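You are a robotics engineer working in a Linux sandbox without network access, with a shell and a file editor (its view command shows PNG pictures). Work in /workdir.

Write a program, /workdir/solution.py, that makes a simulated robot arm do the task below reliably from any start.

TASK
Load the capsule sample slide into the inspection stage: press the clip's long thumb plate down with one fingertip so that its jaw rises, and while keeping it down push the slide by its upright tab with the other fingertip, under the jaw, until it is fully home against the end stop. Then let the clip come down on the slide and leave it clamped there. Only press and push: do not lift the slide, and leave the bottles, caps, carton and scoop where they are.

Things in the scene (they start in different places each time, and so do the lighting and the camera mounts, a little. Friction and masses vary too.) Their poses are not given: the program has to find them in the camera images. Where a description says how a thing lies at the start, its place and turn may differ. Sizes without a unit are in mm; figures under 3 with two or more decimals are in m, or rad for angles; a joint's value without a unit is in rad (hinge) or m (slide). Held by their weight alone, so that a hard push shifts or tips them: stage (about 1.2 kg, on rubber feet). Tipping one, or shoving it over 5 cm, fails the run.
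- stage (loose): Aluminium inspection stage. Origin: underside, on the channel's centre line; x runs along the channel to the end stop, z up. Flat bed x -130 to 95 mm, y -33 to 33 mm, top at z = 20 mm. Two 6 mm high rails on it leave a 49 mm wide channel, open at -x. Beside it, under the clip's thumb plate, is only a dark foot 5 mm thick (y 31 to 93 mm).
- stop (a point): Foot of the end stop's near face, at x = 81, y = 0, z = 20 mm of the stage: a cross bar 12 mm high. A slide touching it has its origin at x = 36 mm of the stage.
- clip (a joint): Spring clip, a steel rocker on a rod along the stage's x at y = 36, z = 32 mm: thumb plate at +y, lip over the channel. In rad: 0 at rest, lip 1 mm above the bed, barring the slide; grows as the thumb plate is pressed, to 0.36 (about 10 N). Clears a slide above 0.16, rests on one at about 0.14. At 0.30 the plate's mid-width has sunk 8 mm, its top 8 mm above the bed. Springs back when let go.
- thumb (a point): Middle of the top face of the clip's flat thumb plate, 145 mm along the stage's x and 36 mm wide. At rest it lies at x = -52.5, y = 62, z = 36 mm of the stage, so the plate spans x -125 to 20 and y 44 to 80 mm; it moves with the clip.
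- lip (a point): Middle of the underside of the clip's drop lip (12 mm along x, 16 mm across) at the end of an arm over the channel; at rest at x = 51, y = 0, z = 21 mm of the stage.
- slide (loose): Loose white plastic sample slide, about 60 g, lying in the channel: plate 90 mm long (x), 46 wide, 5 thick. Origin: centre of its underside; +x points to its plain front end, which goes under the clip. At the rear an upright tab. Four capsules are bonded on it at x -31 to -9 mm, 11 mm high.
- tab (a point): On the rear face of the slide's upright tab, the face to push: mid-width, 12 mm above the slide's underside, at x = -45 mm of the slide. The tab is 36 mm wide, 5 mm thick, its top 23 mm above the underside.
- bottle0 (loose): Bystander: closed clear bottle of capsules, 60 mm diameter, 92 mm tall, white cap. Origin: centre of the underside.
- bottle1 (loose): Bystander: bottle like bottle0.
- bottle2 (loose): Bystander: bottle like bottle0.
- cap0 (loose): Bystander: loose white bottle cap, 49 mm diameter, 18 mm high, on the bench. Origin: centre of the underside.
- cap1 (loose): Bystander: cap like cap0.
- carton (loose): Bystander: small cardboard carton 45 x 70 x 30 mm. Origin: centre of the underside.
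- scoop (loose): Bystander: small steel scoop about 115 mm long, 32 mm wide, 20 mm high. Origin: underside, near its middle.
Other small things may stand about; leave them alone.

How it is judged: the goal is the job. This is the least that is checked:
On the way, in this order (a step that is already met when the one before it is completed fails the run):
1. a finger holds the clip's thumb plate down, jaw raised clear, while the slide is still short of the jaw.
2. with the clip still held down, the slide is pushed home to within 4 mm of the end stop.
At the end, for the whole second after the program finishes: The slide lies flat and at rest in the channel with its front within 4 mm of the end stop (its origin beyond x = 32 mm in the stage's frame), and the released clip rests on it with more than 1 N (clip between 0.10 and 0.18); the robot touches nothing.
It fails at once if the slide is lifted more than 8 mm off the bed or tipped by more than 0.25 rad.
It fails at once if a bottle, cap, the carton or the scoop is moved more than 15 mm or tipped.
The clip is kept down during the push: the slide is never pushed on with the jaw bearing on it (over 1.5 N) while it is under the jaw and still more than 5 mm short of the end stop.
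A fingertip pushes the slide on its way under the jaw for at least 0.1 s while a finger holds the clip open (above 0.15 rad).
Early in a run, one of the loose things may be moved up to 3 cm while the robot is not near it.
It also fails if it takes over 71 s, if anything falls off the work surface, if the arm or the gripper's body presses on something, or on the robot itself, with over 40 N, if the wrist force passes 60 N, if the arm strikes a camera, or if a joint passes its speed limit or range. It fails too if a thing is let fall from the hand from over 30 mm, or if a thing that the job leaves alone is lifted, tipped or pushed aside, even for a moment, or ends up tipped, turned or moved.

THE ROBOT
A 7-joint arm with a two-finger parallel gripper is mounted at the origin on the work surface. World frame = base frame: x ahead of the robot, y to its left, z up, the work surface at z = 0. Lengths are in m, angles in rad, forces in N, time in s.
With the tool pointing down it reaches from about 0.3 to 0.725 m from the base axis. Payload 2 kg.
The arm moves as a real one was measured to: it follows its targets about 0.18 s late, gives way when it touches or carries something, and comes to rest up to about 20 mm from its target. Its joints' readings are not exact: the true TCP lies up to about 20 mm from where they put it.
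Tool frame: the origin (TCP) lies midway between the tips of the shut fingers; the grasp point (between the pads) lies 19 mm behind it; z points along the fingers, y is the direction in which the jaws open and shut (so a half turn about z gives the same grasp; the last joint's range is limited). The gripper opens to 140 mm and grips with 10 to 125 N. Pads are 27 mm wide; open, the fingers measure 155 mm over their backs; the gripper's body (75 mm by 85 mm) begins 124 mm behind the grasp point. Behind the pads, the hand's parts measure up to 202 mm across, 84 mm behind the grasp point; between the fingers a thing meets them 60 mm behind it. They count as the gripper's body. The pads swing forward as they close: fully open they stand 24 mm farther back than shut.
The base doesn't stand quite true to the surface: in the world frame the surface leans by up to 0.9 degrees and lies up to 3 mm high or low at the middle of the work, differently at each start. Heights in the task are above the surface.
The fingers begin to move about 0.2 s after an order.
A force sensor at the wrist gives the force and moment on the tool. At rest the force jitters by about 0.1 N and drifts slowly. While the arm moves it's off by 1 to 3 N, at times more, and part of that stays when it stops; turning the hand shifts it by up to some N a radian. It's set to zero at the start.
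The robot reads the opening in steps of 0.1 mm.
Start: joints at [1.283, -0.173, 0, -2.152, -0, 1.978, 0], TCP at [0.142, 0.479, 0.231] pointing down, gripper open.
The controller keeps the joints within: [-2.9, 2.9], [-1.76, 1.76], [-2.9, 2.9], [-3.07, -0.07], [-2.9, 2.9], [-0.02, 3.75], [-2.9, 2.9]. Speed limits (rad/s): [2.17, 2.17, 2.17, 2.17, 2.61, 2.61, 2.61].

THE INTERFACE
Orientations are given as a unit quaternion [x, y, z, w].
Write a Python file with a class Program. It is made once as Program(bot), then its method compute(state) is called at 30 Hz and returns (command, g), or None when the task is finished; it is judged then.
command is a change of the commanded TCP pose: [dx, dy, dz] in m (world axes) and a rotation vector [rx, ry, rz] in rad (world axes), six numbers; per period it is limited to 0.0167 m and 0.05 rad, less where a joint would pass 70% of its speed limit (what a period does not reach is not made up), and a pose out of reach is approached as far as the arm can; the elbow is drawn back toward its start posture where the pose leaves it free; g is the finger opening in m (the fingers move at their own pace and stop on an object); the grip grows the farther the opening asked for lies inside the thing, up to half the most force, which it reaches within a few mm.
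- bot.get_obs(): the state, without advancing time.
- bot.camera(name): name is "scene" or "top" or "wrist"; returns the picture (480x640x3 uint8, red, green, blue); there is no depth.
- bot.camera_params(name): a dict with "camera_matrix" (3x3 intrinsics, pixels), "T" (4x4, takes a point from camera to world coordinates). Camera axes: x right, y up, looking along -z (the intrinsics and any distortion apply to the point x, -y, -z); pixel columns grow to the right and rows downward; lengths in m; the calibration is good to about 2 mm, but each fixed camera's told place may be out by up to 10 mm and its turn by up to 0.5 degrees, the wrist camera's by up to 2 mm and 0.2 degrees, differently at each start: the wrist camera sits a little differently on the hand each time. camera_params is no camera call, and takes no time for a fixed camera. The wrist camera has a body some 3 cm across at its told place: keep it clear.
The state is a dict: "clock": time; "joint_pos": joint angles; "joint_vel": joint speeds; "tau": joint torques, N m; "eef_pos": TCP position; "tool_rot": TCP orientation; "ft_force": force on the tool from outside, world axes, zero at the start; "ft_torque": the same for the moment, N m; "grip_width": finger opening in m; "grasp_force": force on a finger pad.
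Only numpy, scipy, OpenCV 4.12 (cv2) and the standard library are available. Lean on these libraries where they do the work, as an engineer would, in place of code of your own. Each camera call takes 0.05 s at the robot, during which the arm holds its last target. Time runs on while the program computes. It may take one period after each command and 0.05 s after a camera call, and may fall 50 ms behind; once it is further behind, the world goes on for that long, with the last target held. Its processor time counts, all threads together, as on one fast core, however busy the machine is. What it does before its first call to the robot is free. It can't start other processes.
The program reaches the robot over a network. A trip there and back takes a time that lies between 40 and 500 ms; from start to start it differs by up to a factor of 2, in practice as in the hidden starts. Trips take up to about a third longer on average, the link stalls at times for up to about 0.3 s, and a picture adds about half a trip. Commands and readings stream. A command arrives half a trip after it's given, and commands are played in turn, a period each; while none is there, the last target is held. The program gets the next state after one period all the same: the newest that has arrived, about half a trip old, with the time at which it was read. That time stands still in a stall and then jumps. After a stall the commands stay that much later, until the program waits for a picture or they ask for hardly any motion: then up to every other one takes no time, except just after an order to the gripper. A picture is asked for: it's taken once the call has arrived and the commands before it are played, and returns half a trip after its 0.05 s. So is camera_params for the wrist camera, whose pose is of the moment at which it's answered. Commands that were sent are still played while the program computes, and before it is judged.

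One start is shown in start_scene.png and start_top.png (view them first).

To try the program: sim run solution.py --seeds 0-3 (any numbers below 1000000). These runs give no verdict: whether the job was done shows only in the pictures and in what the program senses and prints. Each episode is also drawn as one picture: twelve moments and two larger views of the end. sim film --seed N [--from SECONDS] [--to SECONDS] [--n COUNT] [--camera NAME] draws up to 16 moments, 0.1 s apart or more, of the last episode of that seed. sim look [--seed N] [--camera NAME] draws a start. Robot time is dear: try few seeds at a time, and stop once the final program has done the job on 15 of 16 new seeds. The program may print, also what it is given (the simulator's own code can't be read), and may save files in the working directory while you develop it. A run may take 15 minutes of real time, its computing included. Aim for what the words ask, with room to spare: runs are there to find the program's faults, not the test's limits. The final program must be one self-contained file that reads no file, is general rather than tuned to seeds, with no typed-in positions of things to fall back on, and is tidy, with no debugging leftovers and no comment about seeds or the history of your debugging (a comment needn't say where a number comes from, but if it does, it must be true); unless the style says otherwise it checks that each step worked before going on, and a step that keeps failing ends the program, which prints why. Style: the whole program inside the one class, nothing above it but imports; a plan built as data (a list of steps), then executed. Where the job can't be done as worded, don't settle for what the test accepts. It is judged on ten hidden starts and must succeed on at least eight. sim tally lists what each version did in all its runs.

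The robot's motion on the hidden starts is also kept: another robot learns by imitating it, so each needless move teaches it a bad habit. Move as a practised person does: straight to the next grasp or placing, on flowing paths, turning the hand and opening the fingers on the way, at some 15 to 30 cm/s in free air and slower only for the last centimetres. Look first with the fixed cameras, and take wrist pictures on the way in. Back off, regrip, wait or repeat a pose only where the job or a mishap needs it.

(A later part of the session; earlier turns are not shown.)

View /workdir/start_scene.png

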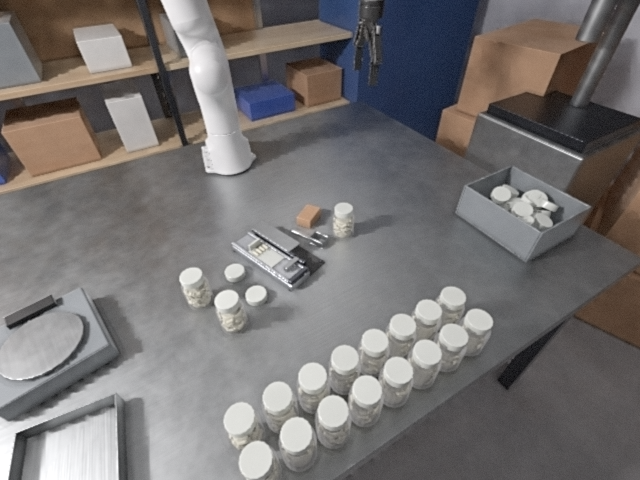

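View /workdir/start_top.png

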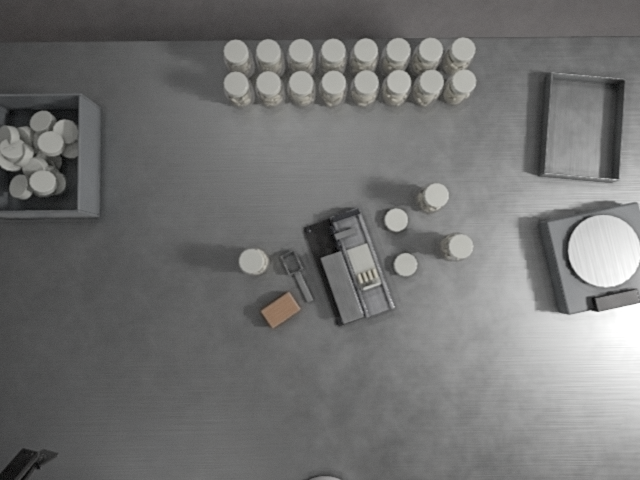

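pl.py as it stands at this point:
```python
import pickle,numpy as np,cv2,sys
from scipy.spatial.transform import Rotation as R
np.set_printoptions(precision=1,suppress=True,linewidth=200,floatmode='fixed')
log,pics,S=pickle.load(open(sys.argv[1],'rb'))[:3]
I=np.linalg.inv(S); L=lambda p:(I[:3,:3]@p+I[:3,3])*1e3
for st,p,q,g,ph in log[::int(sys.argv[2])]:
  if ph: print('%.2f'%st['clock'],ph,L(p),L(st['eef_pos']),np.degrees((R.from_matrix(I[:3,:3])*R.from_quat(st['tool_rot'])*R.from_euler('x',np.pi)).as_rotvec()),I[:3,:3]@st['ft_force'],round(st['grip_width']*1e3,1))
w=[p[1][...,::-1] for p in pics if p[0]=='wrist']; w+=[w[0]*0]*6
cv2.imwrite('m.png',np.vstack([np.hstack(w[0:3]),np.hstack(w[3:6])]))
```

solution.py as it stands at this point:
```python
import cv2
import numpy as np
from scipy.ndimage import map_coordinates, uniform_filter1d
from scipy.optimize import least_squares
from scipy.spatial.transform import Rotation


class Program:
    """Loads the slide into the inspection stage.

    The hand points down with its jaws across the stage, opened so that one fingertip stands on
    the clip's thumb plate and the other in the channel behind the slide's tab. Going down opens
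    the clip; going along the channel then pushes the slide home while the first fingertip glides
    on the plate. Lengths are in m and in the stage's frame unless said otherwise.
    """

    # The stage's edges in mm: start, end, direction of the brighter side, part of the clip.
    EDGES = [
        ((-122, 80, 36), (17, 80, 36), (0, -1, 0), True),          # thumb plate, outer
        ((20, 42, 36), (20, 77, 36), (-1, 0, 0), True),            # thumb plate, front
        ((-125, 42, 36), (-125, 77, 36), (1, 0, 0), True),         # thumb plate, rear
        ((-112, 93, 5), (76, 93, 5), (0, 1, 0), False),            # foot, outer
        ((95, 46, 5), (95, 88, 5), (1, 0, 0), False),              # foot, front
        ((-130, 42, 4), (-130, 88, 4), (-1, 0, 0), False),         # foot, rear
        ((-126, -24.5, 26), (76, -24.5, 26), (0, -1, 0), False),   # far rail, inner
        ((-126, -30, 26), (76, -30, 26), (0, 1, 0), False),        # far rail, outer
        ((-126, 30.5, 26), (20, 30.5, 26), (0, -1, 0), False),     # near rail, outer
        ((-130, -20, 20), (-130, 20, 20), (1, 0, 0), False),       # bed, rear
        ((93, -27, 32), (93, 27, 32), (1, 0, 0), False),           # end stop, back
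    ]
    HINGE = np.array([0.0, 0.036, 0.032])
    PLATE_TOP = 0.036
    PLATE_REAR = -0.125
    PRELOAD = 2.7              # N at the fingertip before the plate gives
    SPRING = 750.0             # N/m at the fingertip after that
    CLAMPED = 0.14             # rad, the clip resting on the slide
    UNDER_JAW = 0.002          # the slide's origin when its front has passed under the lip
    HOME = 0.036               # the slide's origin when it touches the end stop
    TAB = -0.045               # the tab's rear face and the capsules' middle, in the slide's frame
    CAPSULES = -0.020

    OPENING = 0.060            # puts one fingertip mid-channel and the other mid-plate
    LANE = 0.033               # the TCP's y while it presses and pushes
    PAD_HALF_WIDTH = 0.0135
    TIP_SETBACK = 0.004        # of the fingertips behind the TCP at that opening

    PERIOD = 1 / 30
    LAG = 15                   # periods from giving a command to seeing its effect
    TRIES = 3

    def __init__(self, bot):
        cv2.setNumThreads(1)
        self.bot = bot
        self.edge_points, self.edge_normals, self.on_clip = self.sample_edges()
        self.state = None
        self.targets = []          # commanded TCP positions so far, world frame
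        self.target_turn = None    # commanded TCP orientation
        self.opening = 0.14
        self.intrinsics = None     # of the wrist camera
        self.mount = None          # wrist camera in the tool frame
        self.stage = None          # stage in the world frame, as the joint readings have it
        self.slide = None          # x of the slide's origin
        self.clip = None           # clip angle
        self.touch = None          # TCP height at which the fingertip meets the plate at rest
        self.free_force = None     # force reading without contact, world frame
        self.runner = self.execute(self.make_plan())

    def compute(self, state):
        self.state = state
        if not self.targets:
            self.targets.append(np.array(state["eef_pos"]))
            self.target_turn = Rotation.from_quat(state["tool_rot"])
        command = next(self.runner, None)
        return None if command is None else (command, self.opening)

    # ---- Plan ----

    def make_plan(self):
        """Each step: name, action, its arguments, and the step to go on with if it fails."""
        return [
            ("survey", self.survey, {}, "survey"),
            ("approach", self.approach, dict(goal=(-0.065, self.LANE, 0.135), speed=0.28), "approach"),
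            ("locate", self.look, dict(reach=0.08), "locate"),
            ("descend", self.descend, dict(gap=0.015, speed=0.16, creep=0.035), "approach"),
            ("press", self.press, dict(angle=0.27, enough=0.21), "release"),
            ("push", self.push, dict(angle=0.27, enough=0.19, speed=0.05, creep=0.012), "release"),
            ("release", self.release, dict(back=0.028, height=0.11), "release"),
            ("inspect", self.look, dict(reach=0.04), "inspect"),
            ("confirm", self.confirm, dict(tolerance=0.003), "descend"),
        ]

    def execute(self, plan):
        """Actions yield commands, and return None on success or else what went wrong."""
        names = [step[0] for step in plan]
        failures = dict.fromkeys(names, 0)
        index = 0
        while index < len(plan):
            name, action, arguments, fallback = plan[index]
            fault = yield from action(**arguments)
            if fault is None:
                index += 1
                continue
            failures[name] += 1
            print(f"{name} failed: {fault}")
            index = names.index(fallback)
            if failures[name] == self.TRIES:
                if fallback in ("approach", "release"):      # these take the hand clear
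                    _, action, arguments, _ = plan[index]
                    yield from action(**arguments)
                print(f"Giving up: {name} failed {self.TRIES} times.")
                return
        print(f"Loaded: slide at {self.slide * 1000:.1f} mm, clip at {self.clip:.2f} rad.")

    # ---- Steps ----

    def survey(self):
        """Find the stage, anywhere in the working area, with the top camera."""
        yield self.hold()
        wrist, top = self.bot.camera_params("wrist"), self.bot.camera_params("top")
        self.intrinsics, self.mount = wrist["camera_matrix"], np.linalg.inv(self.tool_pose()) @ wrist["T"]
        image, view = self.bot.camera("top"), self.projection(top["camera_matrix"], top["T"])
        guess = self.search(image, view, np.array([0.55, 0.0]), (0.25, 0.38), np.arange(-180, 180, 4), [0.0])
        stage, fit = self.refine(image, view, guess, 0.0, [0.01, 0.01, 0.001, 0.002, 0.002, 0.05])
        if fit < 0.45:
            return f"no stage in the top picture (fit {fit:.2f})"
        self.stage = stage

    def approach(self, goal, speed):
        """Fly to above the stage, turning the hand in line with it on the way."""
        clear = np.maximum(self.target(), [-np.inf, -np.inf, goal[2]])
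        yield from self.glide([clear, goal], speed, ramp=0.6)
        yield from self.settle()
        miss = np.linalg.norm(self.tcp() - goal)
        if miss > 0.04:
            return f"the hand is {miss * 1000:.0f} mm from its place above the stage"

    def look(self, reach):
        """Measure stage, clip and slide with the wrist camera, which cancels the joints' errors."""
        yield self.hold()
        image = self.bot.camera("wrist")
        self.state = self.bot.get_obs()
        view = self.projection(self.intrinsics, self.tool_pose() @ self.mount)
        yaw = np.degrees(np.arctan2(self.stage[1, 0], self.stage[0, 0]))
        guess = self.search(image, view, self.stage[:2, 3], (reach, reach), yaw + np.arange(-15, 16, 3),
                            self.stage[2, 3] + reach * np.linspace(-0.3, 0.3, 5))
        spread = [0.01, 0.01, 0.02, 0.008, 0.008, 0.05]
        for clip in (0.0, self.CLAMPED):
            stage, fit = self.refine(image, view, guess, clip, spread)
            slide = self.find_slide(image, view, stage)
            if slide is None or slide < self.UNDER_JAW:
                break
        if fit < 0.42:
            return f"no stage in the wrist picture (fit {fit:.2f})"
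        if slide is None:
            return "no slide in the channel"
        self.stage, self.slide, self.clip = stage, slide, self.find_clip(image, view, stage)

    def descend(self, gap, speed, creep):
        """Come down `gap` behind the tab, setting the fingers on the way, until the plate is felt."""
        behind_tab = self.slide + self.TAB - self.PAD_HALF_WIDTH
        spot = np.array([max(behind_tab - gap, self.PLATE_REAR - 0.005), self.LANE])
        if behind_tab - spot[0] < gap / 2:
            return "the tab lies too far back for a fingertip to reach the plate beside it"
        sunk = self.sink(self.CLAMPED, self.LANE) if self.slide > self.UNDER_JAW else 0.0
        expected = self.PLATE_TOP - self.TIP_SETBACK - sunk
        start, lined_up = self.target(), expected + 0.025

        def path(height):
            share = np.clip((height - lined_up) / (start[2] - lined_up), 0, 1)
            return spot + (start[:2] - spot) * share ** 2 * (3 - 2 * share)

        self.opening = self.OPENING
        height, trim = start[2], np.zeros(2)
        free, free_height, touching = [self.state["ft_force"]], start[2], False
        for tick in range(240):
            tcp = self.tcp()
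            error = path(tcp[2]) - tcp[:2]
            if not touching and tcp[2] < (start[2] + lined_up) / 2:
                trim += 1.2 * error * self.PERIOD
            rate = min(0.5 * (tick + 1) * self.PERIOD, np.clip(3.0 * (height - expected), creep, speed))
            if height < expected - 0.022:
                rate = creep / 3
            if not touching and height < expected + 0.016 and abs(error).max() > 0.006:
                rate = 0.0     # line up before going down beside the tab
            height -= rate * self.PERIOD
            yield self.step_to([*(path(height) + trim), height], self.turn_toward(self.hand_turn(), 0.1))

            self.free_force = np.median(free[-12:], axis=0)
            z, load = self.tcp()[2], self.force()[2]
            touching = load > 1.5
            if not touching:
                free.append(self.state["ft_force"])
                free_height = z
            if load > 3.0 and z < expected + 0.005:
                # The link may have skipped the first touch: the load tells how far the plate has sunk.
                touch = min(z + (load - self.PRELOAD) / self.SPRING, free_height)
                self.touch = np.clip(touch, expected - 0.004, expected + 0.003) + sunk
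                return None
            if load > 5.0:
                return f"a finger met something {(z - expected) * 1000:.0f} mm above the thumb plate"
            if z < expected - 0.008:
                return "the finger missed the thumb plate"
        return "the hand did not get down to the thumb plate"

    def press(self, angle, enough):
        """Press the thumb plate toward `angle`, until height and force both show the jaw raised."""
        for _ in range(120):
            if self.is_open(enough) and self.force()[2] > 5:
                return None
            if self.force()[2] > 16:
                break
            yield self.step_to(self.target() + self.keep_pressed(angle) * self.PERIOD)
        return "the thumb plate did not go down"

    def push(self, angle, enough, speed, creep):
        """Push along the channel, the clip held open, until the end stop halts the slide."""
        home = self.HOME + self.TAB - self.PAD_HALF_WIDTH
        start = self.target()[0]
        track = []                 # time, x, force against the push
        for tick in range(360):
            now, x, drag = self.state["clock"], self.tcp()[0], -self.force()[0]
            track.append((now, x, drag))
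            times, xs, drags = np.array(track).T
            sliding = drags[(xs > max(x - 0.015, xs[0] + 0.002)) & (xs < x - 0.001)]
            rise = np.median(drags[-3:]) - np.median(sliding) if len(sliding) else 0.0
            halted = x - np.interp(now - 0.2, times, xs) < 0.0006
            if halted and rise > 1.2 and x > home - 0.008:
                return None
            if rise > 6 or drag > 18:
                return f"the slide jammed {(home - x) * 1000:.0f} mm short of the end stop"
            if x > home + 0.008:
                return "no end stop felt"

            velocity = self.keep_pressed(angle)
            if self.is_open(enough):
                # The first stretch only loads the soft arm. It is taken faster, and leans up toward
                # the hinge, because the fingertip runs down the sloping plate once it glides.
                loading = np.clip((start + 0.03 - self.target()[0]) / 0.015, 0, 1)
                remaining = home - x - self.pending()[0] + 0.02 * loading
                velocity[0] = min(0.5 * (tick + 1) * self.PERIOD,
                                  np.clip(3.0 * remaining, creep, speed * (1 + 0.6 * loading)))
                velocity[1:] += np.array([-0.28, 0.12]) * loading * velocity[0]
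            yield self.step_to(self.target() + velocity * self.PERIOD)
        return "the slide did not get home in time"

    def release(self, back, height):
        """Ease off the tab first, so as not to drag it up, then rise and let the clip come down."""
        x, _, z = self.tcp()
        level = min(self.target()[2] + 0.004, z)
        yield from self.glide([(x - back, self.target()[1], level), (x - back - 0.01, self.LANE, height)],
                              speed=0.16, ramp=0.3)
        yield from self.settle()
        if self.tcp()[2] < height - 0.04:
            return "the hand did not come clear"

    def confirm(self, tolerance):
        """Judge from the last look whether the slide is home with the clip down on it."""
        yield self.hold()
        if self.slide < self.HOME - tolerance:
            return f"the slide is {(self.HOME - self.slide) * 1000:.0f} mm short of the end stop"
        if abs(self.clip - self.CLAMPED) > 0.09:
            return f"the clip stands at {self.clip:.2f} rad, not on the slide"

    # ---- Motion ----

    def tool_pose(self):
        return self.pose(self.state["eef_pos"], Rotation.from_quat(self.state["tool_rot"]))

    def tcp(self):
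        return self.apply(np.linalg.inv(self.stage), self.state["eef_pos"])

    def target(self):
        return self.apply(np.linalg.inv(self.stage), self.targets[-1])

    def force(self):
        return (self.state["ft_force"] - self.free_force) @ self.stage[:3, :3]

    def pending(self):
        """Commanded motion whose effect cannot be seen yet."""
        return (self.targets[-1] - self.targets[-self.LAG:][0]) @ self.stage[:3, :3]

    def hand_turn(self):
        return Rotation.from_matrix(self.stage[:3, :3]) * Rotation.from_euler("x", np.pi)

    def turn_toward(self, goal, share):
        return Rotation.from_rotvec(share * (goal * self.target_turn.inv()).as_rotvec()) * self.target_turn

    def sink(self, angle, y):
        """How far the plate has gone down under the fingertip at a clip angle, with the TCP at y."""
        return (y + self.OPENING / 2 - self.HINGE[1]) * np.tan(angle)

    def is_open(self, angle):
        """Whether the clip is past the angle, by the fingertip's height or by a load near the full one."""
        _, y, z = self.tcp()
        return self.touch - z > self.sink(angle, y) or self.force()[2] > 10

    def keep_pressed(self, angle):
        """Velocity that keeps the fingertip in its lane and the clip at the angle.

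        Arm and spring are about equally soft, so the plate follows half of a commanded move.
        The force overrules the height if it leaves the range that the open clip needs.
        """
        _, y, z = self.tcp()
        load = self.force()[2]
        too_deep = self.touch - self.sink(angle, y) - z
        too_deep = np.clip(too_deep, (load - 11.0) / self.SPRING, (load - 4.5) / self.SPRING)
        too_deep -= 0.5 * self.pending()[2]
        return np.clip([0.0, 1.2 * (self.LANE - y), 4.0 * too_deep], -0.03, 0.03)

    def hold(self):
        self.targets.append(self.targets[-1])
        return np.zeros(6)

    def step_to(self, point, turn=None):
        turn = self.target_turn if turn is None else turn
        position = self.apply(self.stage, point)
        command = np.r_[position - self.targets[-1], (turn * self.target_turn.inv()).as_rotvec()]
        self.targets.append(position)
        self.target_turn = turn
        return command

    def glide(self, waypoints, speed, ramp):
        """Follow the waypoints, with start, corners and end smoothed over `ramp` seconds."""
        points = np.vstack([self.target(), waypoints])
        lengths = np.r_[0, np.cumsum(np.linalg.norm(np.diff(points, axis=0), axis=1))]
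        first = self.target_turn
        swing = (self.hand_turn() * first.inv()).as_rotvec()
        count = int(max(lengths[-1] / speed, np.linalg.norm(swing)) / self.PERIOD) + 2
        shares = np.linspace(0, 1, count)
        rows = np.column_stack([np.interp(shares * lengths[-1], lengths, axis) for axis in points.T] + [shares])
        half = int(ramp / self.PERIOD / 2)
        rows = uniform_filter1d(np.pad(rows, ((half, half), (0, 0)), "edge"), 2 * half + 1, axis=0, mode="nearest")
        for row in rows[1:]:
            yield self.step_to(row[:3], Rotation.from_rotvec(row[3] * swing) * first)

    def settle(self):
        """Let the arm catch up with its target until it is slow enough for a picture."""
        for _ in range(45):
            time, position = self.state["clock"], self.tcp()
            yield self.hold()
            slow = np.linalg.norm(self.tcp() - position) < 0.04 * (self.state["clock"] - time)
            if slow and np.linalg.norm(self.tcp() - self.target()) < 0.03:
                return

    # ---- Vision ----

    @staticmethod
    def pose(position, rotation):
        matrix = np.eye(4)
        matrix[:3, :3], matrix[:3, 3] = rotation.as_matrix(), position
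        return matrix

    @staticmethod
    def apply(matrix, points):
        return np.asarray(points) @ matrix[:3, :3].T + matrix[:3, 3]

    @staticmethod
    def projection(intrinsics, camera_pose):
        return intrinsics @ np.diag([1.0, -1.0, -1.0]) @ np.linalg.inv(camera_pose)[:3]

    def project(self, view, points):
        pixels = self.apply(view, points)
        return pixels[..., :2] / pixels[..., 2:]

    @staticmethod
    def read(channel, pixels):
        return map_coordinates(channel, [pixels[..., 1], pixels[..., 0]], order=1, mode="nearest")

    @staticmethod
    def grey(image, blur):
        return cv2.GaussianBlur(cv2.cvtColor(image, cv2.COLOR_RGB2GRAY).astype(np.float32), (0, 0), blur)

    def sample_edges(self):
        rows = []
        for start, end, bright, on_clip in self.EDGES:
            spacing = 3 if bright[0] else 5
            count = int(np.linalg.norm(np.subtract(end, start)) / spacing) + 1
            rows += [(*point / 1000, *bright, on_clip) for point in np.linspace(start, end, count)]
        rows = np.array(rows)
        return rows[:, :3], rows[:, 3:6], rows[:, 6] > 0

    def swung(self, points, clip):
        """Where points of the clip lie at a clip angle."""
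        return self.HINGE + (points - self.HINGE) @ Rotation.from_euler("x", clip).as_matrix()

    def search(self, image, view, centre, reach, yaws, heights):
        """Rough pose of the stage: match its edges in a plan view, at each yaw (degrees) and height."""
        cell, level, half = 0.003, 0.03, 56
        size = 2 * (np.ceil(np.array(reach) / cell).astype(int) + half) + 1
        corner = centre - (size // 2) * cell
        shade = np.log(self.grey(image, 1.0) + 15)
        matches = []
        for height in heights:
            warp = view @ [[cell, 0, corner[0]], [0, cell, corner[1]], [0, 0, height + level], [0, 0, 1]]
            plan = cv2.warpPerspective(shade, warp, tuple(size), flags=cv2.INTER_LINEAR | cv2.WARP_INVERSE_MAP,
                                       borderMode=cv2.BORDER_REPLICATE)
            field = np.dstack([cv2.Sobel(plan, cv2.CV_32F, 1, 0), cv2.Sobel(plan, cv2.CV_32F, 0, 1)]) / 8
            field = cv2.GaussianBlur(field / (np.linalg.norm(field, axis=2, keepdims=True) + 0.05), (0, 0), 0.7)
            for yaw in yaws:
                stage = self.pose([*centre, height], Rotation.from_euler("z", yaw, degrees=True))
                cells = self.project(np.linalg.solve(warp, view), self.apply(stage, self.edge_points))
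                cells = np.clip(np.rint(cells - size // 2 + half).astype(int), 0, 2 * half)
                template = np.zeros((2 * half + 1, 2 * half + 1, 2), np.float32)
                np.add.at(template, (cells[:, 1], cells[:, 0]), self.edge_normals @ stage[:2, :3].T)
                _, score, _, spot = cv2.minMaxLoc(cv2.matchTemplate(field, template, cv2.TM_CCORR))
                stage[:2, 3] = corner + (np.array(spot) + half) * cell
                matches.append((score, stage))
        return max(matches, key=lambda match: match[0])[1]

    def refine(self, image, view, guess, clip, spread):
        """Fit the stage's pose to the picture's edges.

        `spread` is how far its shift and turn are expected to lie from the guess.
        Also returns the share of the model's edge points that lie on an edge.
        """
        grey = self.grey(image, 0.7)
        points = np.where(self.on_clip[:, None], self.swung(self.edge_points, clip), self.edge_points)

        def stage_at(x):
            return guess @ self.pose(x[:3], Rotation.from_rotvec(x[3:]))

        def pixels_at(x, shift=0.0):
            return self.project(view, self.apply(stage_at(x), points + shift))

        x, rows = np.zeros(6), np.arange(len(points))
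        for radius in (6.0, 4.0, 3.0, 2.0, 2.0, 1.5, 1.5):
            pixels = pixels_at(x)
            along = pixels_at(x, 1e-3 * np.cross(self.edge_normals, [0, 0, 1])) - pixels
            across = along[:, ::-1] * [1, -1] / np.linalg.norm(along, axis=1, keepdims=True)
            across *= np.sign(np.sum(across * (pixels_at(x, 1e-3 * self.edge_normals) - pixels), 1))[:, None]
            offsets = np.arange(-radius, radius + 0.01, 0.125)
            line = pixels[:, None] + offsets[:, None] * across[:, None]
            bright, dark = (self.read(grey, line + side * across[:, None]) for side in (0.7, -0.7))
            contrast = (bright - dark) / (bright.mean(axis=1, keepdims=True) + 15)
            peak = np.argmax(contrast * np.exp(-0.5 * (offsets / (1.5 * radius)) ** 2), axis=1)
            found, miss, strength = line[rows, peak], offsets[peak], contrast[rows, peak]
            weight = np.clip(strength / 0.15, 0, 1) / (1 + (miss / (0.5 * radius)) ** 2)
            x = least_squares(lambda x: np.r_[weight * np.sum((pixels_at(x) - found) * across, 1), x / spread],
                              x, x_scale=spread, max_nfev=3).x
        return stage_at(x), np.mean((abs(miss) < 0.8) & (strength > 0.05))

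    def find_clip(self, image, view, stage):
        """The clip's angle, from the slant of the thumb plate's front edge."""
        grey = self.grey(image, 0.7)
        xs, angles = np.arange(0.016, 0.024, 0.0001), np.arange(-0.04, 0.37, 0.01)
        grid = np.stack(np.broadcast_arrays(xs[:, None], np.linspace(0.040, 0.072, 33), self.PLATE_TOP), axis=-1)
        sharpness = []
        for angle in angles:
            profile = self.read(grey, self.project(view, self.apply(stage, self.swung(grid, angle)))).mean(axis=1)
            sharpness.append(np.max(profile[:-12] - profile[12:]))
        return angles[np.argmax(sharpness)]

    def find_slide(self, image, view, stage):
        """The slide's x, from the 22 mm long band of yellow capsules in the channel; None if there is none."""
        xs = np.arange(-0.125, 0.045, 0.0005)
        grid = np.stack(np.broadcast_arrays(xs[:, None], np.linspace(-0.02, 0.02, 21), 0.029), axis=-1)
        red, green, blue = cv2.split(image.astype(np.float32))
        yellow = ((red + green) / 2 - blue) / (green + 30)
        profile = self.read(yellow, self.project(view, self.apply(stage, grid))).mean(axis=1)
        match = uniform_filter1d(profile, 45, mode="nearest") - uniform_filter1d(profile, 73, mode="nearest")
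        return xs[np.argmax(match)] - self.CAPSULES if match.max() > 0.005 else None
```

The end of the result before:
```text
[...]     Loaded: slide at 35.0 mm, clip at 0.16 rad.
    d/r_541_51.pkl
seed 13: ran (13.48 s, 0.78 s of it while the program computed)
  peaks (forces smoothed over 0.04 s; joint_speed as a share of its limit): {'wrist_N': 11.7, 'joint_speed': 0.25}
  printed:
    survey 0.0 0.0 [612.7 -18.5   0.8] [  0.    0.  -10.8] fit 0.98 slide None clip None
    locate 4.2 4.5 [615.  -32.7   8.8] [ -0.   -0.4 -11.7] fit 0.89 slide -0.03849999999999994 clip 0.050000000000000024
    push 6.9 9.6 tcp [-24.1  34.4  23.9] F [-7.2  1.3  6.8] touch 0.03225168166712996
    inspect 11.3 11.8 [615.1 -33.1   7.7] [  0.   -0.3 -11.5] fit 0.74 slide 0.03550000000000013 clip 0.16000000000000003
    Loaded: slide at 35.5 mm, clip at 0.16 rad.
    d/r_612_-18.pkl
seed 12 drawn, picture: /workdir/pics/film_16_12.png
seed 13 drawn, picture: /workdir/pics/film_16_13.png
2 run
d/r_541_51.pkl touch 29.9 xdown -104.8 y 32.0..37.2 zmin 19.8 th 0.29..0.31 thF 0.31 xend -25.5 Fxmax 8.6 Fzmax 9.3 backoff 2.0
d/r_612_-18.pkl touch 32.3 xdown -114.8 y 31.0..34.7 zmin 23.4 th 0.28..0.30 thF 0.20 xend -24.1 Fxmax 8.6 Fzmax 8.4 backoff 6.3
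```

```bash
cd /workdir; python3 pl.py d/r_612_-18.pkl 2 | awk '$1>6.0 && $1<10.9'
```

```text
6.01 descend [-112.2   34.3   28.1] [-115.4   30.3   44.6] [-0.5  0.6  1.2] [0.2 0.8 0.5] 60.0
6.08 descend [-111.9   34.5   25.7] [-115.5   30.4   42.4] [-0.5  0.6  1.2] [0.6 0.7 0.2] 60.0
6.14 descend [-111.6   34.7   23.4] [-115.4   30.5   40.6] [-0.6  0.6  1.2] [0.5 0.8 0.1] 60.0
6.20 descend [-111.4   34.9   21.1] [-115.4   30.5   38.7] [-0.6  0.6  1.2] [0.3 1.0 0.5] 60.0
6.28 descend [-111.1   35.1   18.7] [-115.2   30.6   36.3] [-0.6  0.5  1.2] [0.6 1.0 0.7] 60.0
6.33 descend [-110.9   35.3   16.4] [-115.0   30.6   34.2] [-0.6  0.5  1.2] [0.4 0.5 0.4] 60.0
6.41 press [-110.7   35.5   15.5] [-114.7   30.7   31.7] [-0.7  0.5  1.3] [-0.3  0.9  3.6] 60.0
6.48 press [-110.7   35.6   16.0] [-114.7   31.0   30.1] [-0.7  0.5  1.3] [-0.6 -0.3  4.2] 60.0
6.54 press [-110.7   35.8   16.4] [-114.7   31.0   29.5] [-0.7  0.6  1.3] [-0.6  0.0  4.9] 60.0
6.61 press [-110.7   35.9   16.5] [-114.7   31.1   29.0] [-0.6  0.6  1.3] [-1.4 -0.3  5.2] 60.0
6.68 press [-110.7   36.1   16.5] [-114.7   31.2   28.2] [-0.6  0.6  1.3] [-2.0 -0.8  5.7] 60.0
6.73 press [-110.7   36.2   16.4] [-114.7   31.2   27.5] [-0.6  0.6  1.3] [-2.0 -0.8  5.9] 60.0
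6.78 press [-110.7   36.4   16.2] [-114.7   31.2   26.9] [-0.6  0.6  1.3] [-1.8 -0.9  6.5] 60.0
6.78 press [-110.7   36.5   15.7] [-114.7   31.2   26.9] [-0.6  0.6  1.3] [-1.8 -0.9  6.5] 60.0
6.93 push [-110.2   36.5   15.4] [-114.7   31.2   26.6] [-0.6  0.6  1.2] [-2.1 -1.0  7.0] 60.0
6.99 push [-107.4   35.9   15.5] [-114.7   31.2   26.5] [-0.5  0.6  1.2] [-1.9 -1.3  7.0] 60.0
7.07 push [-102.5   34.7   15.9] [-114.8   31.2   26.5] [-0.5  0.6  1.2] [-2.0 -1.3  7.0] 60.0
7.13 push [-97.2  33.3  16.3] [-114.8   31.2   26.5] [-0.5  0.6  1.2] [-1.8 -1.2  7.0] 60.0
7.21 push [-91.9  32.0  16.6] [-114.8   31.3   26.5] [-0.5  0.6  1.2] [-1.8 -1.5  7.0] 60.0
7.28 push [-87.3  31.3  16.6] [-114.8   31.3   26.4] [-0.5  0.6  1.2] [-1.7 -1.6  7.0] 60.0
7.34 push [-83.2  31.0  16.4] [-114.8   31.3   26.4] [-0.5  0.6  1.2] [-1.8 -1.7  7.1] 60.0
7.41 push [-79.7  31.1  16.0] [-114.8   31.2   26.4] [-0.4  0.6  1.1] [-2.0 -1.5  7.2] 60.0
7.47 push [-76.3  31.2  15.7] [-114.7   31.1   26.4] [-0.4  0.7  1.1] [-2.3 -0.7  7.4] 60.0
7.53 push [-73.0  31.4  15.4] [-114.6   31.0   26.4] [-0.4  0.7  1.1] [-3.6 -0.1  7.5] 60.0
7.60 push [-69.7  31.5  15.2] [-114.3   31.0   26.2] [-0.4  0.7  1.1] [-5.8  0.2  7.7] 60.0
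7.67 push [-66.3  31.7  15.2] [-112.8   31.2   25.9] [-0.3  0.6  1.0] [-5.9  1.3  7.4] 60.0
7.75 push [-63.0  31.8  15.2] [-109.2   31.6   26.0] [-0.3  0.5  0.9] [-5.2  1.5  7.4] 60.0
7.81 push [-59.7  31.9  15.1] [-105.5   32.0   26.1] [-0.2  0.4  0.8] [-5.2  2.4  7.0] 60.0
7.88 push [-56.3  31.9  15.0] [-100.4   32.3   25.8] [-0.2  0.2  0.6] [-5.2  2.2  6.9] 60.0
7.92 push [-53.0  32.0  15.0] [-98.1  32.4  25.6] [-0.2  0.1  0.6] [-5.4  1.3  8.1] 60.0
8.01 push [-49.7  32.0  15.0] [-92.8  32.7  24.7] [-0.2 -0.0  0.5] [-6.0  1.3  7.9] 60.0
8.07 push [-46.3  32.0  15.2] [-89.7  33.0  24.1] [-0.2 -0.0  0.4] [-7.0  1.1  8.5] 60.0
8.14 push [-43.0  32.0  15.5] [-87.1  33.1  23.8] [-0.2  0.1  0.3] [-6.8  1.3  8.5] 60.0
8.21 push [-39.7  32.0  15.7] [-84.4  33.3  23.7] [-0.3  0.1  0.3] [-6.8  1.5  7.6] 60.0
8.27 push [-36.3  32.0  15.9] [-81.5  33.5  23.6] [-0.3  0.1  0.3] [-6.5  1.6  7.8] 60.0
8.33 push [-33.0  31.9  16.0] [-78.1  33.7  23.6] [-0.3  0.0  0.2] [-6.7  2.0  7.5] 60.0
8.41 push [-29.7  31.8  16.2] [-74.6  33.8  23.5] [-0.3  0.1  0.1] [-6.6  2.0  7.3] 60.0
8.47 push [-26.3  31.8  16.3] [-71.2  34.0  23.4] [-0.3  0.1  0.1] [-6.5  1.9  7.0] 60.0
8.54 push [-23.0  31.7  16.4] [-67.6  34.2  23.4] [-0.3  0.0  0.0] [-6.1  2.0  7.2] 60.0
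8.61 push [-19.7  31.6  16.5] [-64.0  34.3  23.4] [-0.3  0.0 -0.1] [-6.2  2.0  7.0] 60.0
8.68 push [-16.6  31.5  16.6] [-60.3  34.4  23.4] [-0.3 -0.0 -0.1] [-5.4  1.8  7.0] 60.0
8.73 push [-14.1  31.3  16.7] [-57.0  34.6  23.5] [-0.3 -0.1 -0.1] [-5.2  1.6  7.5] 60.0
8.80 push [-12.1  31.2  16.8] [-53.2  34.7  23.6] [-0.3 -0.1 -0.1] [-6.2  2.1  6.4] 60.0
8.88 push [-10.6  31.1  16.9] [-49.2  34.7  23.7] [-0.3 -0.1 -0.1] [-6.0  1.6  6.6] 60.0
8.94 push [-9.5 30.9 17.0] [-45.7  34.7  23.7] [-0.3 -0.1 -0.2] [-5.8  1.9  5.9] 60.0
9.00 push [-8.6 30.8 17.0] [-42.7  34.7  23.8] [-0.3 -0.1 -0.2] [-5.7  2.1  6.7] 60.0
9.07 push [-7.8 30.7 17.1] [-38.9  34.7  23.8] [-0.3 -0.1 -0.2] [-5.3  2.2  6.7] 60.0
9.13 push [-7.0 30.5 17.1] [-35.9  34.6  23.9] [-0.3 -0.1 -0.2] [-5.3  1.3  6.8] 60.0
9.20 push [-6.2 30.4 17.2] [-32.6  34.6  24.0] [-0.3 -0.1 -0.2] [-5.3  2.0  5.8] 60.0
9.28 push [-5.4 30.3 17.2] [-29.3  34.6  23.9] [-0.3 -0.2 -0.2] [-5.4  1.9  6.6] 60.0
9.33 push [-4.6 30.1 17.3] [-27.5  34.6  23.9] [-0.3 -0.1 -0.2] [-5.8  1.7  6.7] 60.0
9.42 push [-3.8 30.0 17.3] [-25.1  34.6  23.9] [-0.3 -0.1 -0.2] [-5.2  2.2  6.5] 60.0
9.47 push [-3.0 29.9 17.4] [-24.1  34.5  23.9] [-0.3 -0.1 -0.3] [-6.7  2.4  8.3] 60.0
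9.54 push [-2.2 29.8 17.5] [-24.1  34.5  23.9] [-0.3  0.1 -0.3] [-6.3  1.6  6.8] 60.0
9.61 push [-1.4 29.7 17.6] [-24.1  34.5  23.9] [-0.3  0.2 -0.3] [-6.6  1.9  7.3] 60.0
9.68 release [-3.1 29.7 17.7] [-24.1  34.4  23.9] [-0.3  0.3 -0.3] [-6.8  2.0  7.5] 60.0
9.75 release [-7.1 29.7 18.0] [-24.1  34.4  24.0] [-0.2  0.4 -0.3] [-7.0  2.1  7.5] 60.0
9.80 release [-13.4  29.7  18.5] [-24.0  34.4  24.0] [-0.2  0.5 -0.3] [-7.2  2.0  7.8] 60.0
9.88 release [-22.1  29.7  19.2] [-24.0  34.4  24.0] [-0.2  0.6 -0.4] [-7.3  2.1  7.8] 60.0
9.94 release [-32.3  29.7  20.1] [-24.0  34.4  24.0] [-0.2  0.7 -0.4] [-7.6  2.1  7.8] 60.0
10.01 release [-40.9  29.7  22.7] [-24.0  34.3  24.1] [-0.2  0.7 -0.4] [-8.0  2.2  7.8] 60.0
10.07 release [-47.5  29.9  27.4] [-24.0  34.3  24.1] [-0.2  0.8 -0.4] [-8.0  2.1  8.0] 60.0
10.14 release [-52.0  30.1  34.2] [-24.0  34.3  24.1] [-0.2  0.9 -0.4] [-7.6  1.7  8.0] 60.0
10.21 release [-54.5  30.5  43.1] [-24.1  34.4  24.0] [-0.2  0.9 -0.4] [-7.7  1.5  8.5] 60.0
10.28 release [-55.7  30.9  53.4] [-24.3  34.4  23.9] [-0.2  0.9 -0.4] [-5.3  1.3  8.6] 60.0
10.35 release [-56.8  31.3  63.7] [-24.7  34.4  23.7] [-0.2  0.9 -0.4] [-1.2  1.5  6.9] 60.0
10.41 release [-58.0  31.6  74.0] [-24.9  34.5  23.7] [-0.1  0.7 -0.4] [0.6 1.0 6.2] 60.0
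10.47 release [-59.2  32.0  84.3] [-25.1  34.7  24.5] [ 0.0  0.2 -0.4] [2.7 1.1 5.6] 60.0
10.53 release [-60.3  32.4  94.0] [-25.3  34.8  25.9] [ 0.1 -0.2 -0.4] [3.8 0.5 4.8] 60.0
10.61 release [-61.1  32.7 101.4] [-30.4  34.3  28.6] [ 0.2 -0.3 -0.4] [ 1.0 -0.3  0.1] 60.0
10.65 release [-61.7  32.9 106.6] [-34.4  33.9  29.5] [ 0.2 -0.2 -0.3] [-0.5 -0.1 -0.4] 60.0
10.74 release [-62.0  33.0 109.4] [-40.2  34.0  34.8] [ 0.3 -0.2 -0.1] [-0.1  0.7 -1.3] 60.0
10.81 release [-62.1  33.0 110.0] [-42.7  34.6  42.0] [ 0.3 -0.3  0.0] [ 0.0  1.1 -1.7] 60.0
10.87 release [-62.1  33.0 110.0] [-44.2  35.2  50.3] [ 0.4 -0.4  0.1] [ 0.4  0.1 -0.4] 60.0
10.88 release [-62.1  33.0 110.0] [-44.6  35.4  52.9] [ 0.4 -0.4  0.1] [ 0.3  0.6 -0.1] 60.0
```

```bash
cd /workdir; sed -i 's/angle=0.27/angle=0.28/' solution.py; sed -i 's|^    TAB = -0.045  .*|    TAB = -0.045               # x of the tab'"'"'s rear face in the slide'"'"'s frame|; s|^    CAPSULES = -0.020$|    CAPSULES = -0.020          # x of the capsules'"'"' middle in the slide'"'"'s frame|' solution.py; grep -n "TAB =\|CAPSULES =" solution.py; md5sum solution.py; sim run solution.py --seeds 200-203; sim run solution.py --seeds 204-207
```

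```text
39:    TAB = -0.045               # x of the tab's rear face in the slide's frame
40:    CAPSULES = -0.020          # x of the capsules' middle in the slide's frame
a2f23ac353a9aa2abca81f4d017306ed  solution.py
seed 200: ran (13.54 s, 0.78 s of it while the program computed)
  peaks (forces smoothed over 0.04 s; joint_speed as a share of its limit): {'wrist_N': 13.22, 'joint_speed': 0.23}
  printed:
    Loaded: slide at 35.5 mm, clip at 0.17 rad.
seed 201: ran (13.59 s, 0.79 s of it while the program computed)
  peaks (forces smoothed over 0.04 s; joint_speed as a share of its limit): {'wrist_N': 14.5, 'joint_speed': 0.2}
  printed:
    Loaded: slide at 35.0 mm, clip at 0.16 rad.
seed 202: ran (14.09 s, 0.78 s of it while the program computed)
  peaks (forces smoothed over 0.04 s; joint_speed as a share of its limit): {'wrist_N': 14.76, 'joint_speed': 0.19}
  printed:
    Loaded: slide at 34.5 mm, clip at 0.16 rad.
seed 203: ran (13.82 s, 0.78 s of it while the program computed)
  peaks (forces smoothed over 0.04 s; joint_speed as a share of its limit): {'wrist_N': 12.22, 'joint_speed': 0.21}
  printed:
    Loaded: slide at 35.0 mm, clip at 0.16 rad.
seed 200 drawn, picture: /workdir/pics/film_20_200.png
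seed 201 drawn, picture: /workdir/pics/film_20_201.png
seed 202 drawn, picture: /workdir/pics/film_20_202.png
seed 203 drawn, picture: /workdir/pics/film_20_203.png
4 run
seed 204: ran (13.13 s, 0.76 s of it while the program computed)
  peaks (forces smoothed over 0.04 s; joint_speed as a share of its limit): {'wrist_N': 11.17, 'joint_speed': 0.23}
  printed:
    Loaded: slide at 35.0 mm, clip at 0.16 rad.
seed 205: ran (14.13 s, 0.78 s of it while the program computed)
  peaks (forces smoothed over 0.04 s; joint_speed as a share of its limit): {'wrist_N': 12.21, 'joint_speed': 0.21}
  printed:
    Loaded: slide at 35.0 mm, clip at 0.14 rad.
seed 206: ran (13.18 s, 0.79 s of it while the program computed)
  peaks (forces smoothed over 0.04 s; joint_speed as a share of its limit): {'wrist_N': 12.66, 'joint_speed': 0.22}
  printed:
    Loaded: slide at 35.5 mm, clip at 0.17 rad.
seed 207: ran (13.38 s, 0.78 s of it while the program computed)
  peaks (forces smoothed over 0.04 s; joint_speed as a share of its limit): {'wrist_N': 15.22, 'joint_speed': 0.26}
  printed:
    Loaded: slide at 35.0 mm, clip at 0.16 rad.
seed 204 drawn, picture: /workdir/pics/film_24_204.png
seed 205 drawn, picture: /workdir/pics/film_24_205.png
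seed 206 drawn, picture: /workdir/pics/film_24_206.png
seed 207 drawn, picture: /workdir/pics/film_24_207.png
4 run
```

```bash
cd /workdir; sim run solution.py --seeds 208-211; sim run solution.py --seeds 212-215; python3 - <<'E'
import cv2,glob,numpy as np
o=[];t=[]
for s in range(200,216):
    im=cv2.imread(glob.glob(f'pics/film_*_{s}.png')[0]); c=cv2.resize(im[800:1080,190:410],None,fx=1.1*2,fy=1.1*2,interpolation=cv2.INTER_CUBIC)[200:]
    cv2.putText(c,str(s),(5,25),0,.8,(0,255,255),2); o.append(c)
    a,b=im[50:190,50:250],im[500:640,950:1150]; t.append(cv2.resize(np.hstack([a,b]),None,fx=1.25,fy=1.25,interpolation=cv2.INTER_CUBIC))
g=lambda o:np.vstack([np.hstack(o[i:i+4]) for i in range(0,16,4)])
cv2.imwrite('m.png',g(o)); cv2.imwrite('m2.png',g(t))
E
sim tally
```

View /workdir/m.png

View /workdir/m2.png

```text
seed 208: ran (13.31 s, 0.79 s of it while the program computed)
  peaks (forces smoothed over 0.04 s; joint_speed as a share of its limit): {'wrist_N': 11.57, 'joint_speed': 0.2}
  printed:
    Loaded: slide at 35.0 mm, clip at 0.14 rad.
seed 209: ran (14.44 s, 0.79 s of it while the program computed)
  peaks (forces smoothed over 0.04 s; joint_speed as a share of its limit): {'wrist_N': 12.29, 'joint_speed': 0.22}
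  printed:
    Loaded: slide at 35.0 mm, clip at 0.16 rad.
seed 210: ran (13.97 s, 0.77 s of it while the program computed)
  peaks (forces smoothed over 0.04 s; joint_speed as a share of its limit): {'wrist_N': 14.48, 'joint_speed': 0.23}
  printed:
    Loaded: slide at 35.0 mm, clip at 0.17 rad.
seed 211: ran (14.3 s, 0.73 s of it while the program computed)
  peaks (forces smoothed over 0.04 s; joint_speed as a share of its limit): {'wrist_N': 14.17, 'joint_speed': 0.23}
  printed:
    Loaded: slide at 35.5 mm, clip at 0.16 rad.
seed 208 drawn, picture: /workdir/pics/film_28_208.png
seed 209 drawn, picture: /workdir/pics/film_28_209.png
seed 210 drawn, picture: /workdir/pics/film_28_210.png
seed 211 drawn, picture: /workdir/pics/film_28_211.png
4 run
seed 212: ran (14.41 s, 0.75 s of it while the program computed)
  peaks (forces smoothed over 0.04 s; joint_speed as a share of its limit): {'wrist_N': 15.99, 'joint_speed': 0.23}
  printed:
    Loaded: slide at 34.0 mm, clip at 0.13 rad.
seed 213: ran (12.7 s, 0.74 s of it while the program computed)
  peaks (forces smoothed over 0.04 s; joint_speed as a share of its limit): {'wrist_N': 11.94, 'joint_speed': 0.2}
  printed:
    Loaded: slide at 35.0 mm, clip at 0.15 rad.
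seed 214: ran (13.29 s, 0.73 s of it while the program computed)
  peaks (forces smoothed over 0.04 s; joint_speed as a share of its limit): {'wrist_N': 13.69, 'joint_speed': 0.23}
  printed:
    Loaded: slide at 34.5 mm, clip at 0.16 rad.
seed 215: ran (14.27 s, 0.73 s of it while the program computed)
  peaks (forces smoothed over 0.04 s; joint_speed as a share of its limit): {'wrist_N': 13.36, 'joint_speed': 0.28}
  printed:
    Loaded: slide at 34.5 mm, clip at 0.14 rad.
seed 212 drawn, picture: /workdir/pics/film_32_212.png
seed 213 drawn, picture: /workdir/pics/film_32_213.png
seed 214 drawn, picture: /workdir/pics/film_32_214.png
seed 215 drawn, picture: /workdir/pics/film_32_215.png
4 run
version 1, probe0.py: 1 runs, on seeds 0; peak wrist force 0 N, highest fall 0 mm, largest shift of a thing to be left alone 0 mm
version 2, probe1.py: 1 runs, on seeds 0; peak wrist force 1 N, highest fall 0 mm, largest shift of a thing to be left alone 0 mm
version 3, probe2.py: 1 runs, on seeds 1; peak wrist force 17 N, highest fall 0 mm, largest shift of a thing to be left alone 0 mm
version 4, dev.py: 2 runs, on seeds 2-3; peak wrist force 13 N, highest fall 0 mm, largest shift of a thing to be left alone 0 mm
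version 5, dev.py: 4 runs, on seeds 4-7; peak wrist force 12 N, highest fall 0 mm, largest shift of a thing to be left alone 0 mm
version 6, fault.py: 1 runs, on seeds 8; peak wrist force 21 N, highest fall 0 mm, largest shift of a thing to be left alone 0 mm
version 7, fault.py: 1 runs, on seeds 9; peak wrist force 12 N, highest fall 0 mm, largest shift of a thing to be left alone 0 mm
version 8, dev.py: 3 runs, on seeds 8,10-11; peak wrist force 14 N, highest fall 0 mm, largest shift of a thing to be left alone 0 mm
version 9, dev.py: 2 runs, on seeds 12-13; peak wrist force 12 N, highest fall 0 mm, largest shift of a thing to be left alone 0 mm
version 10, solution.py as it stands: 16 runs, on seeds 200-215; peak wrist force 16 N, highest fall 0 mm, largest shift of a thing to be left alone 0 mm
```

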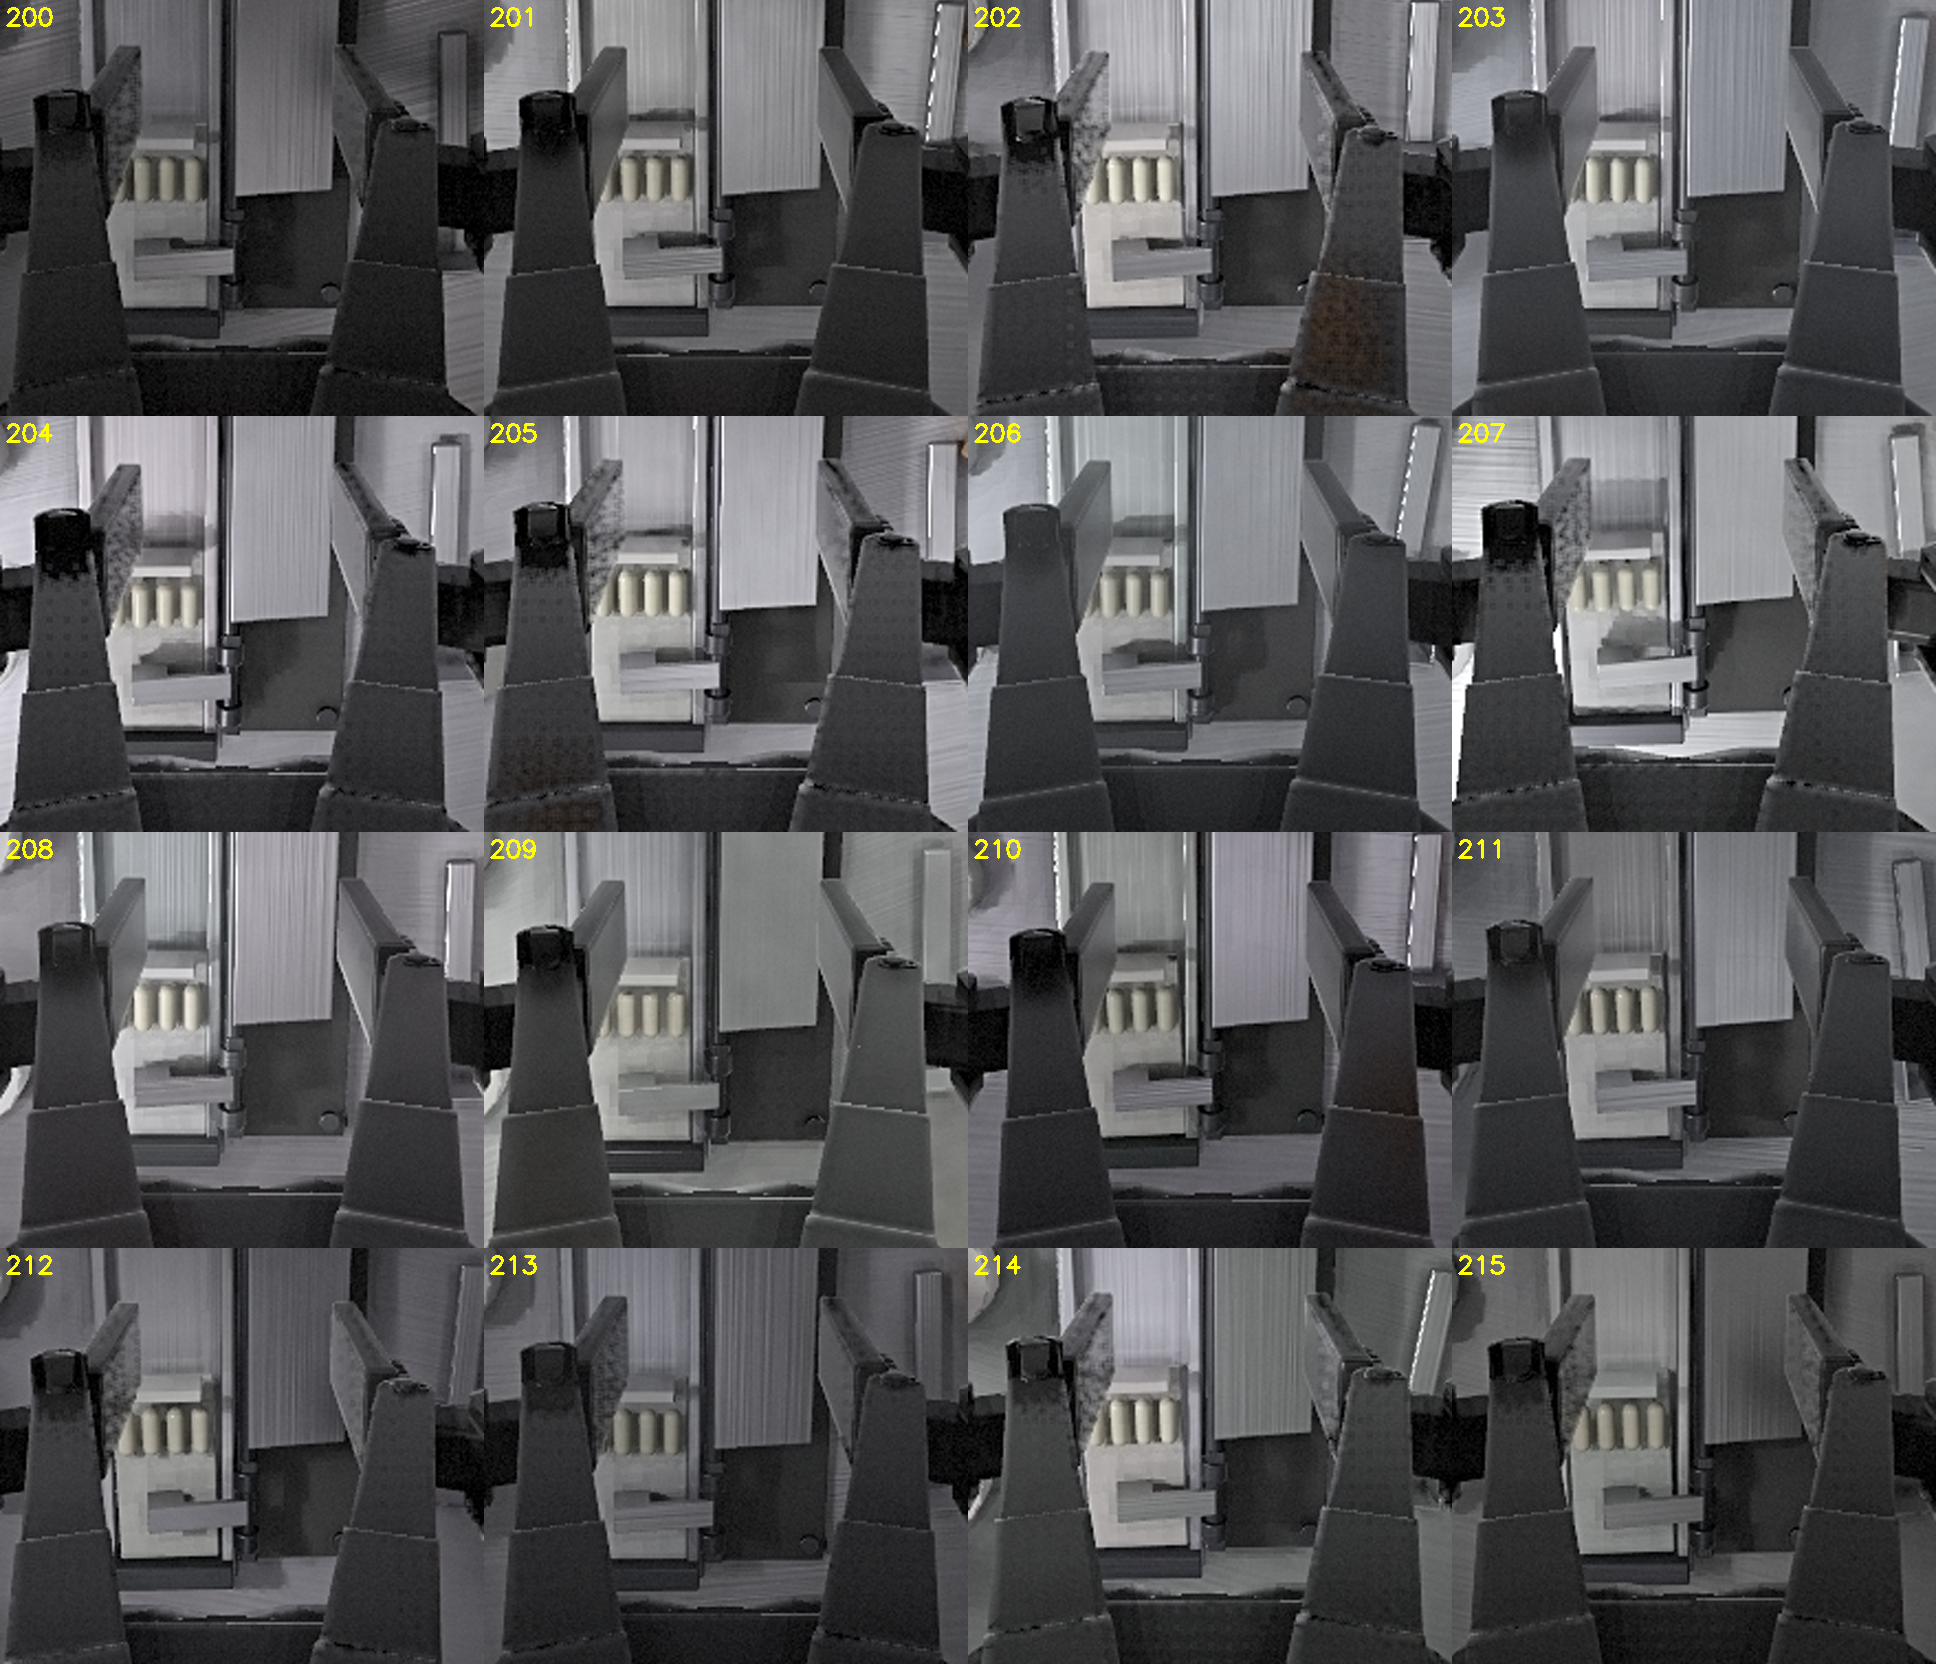

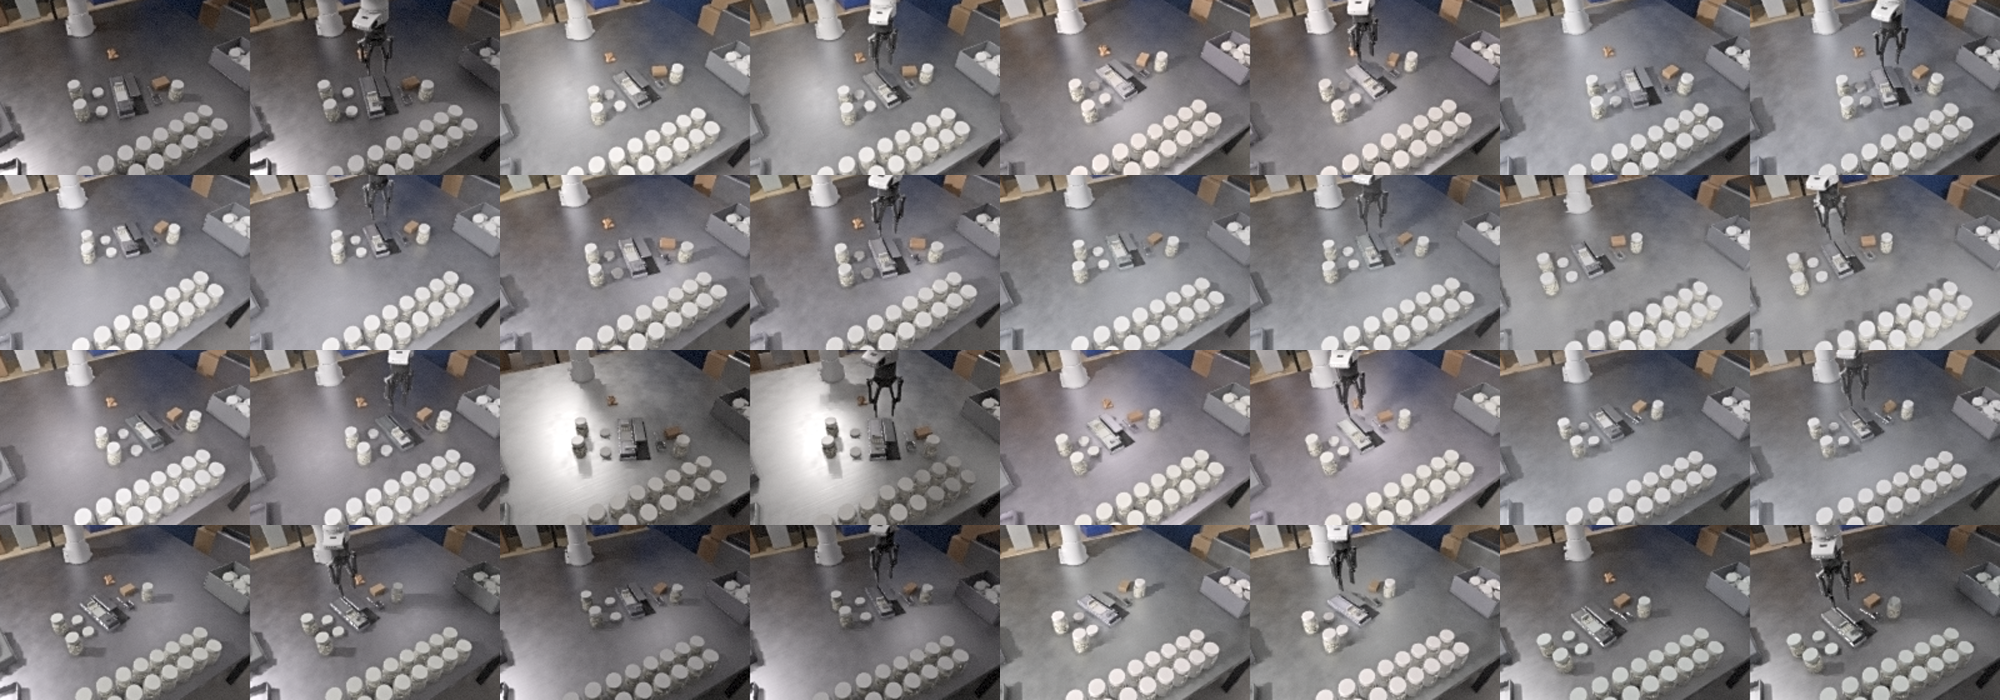

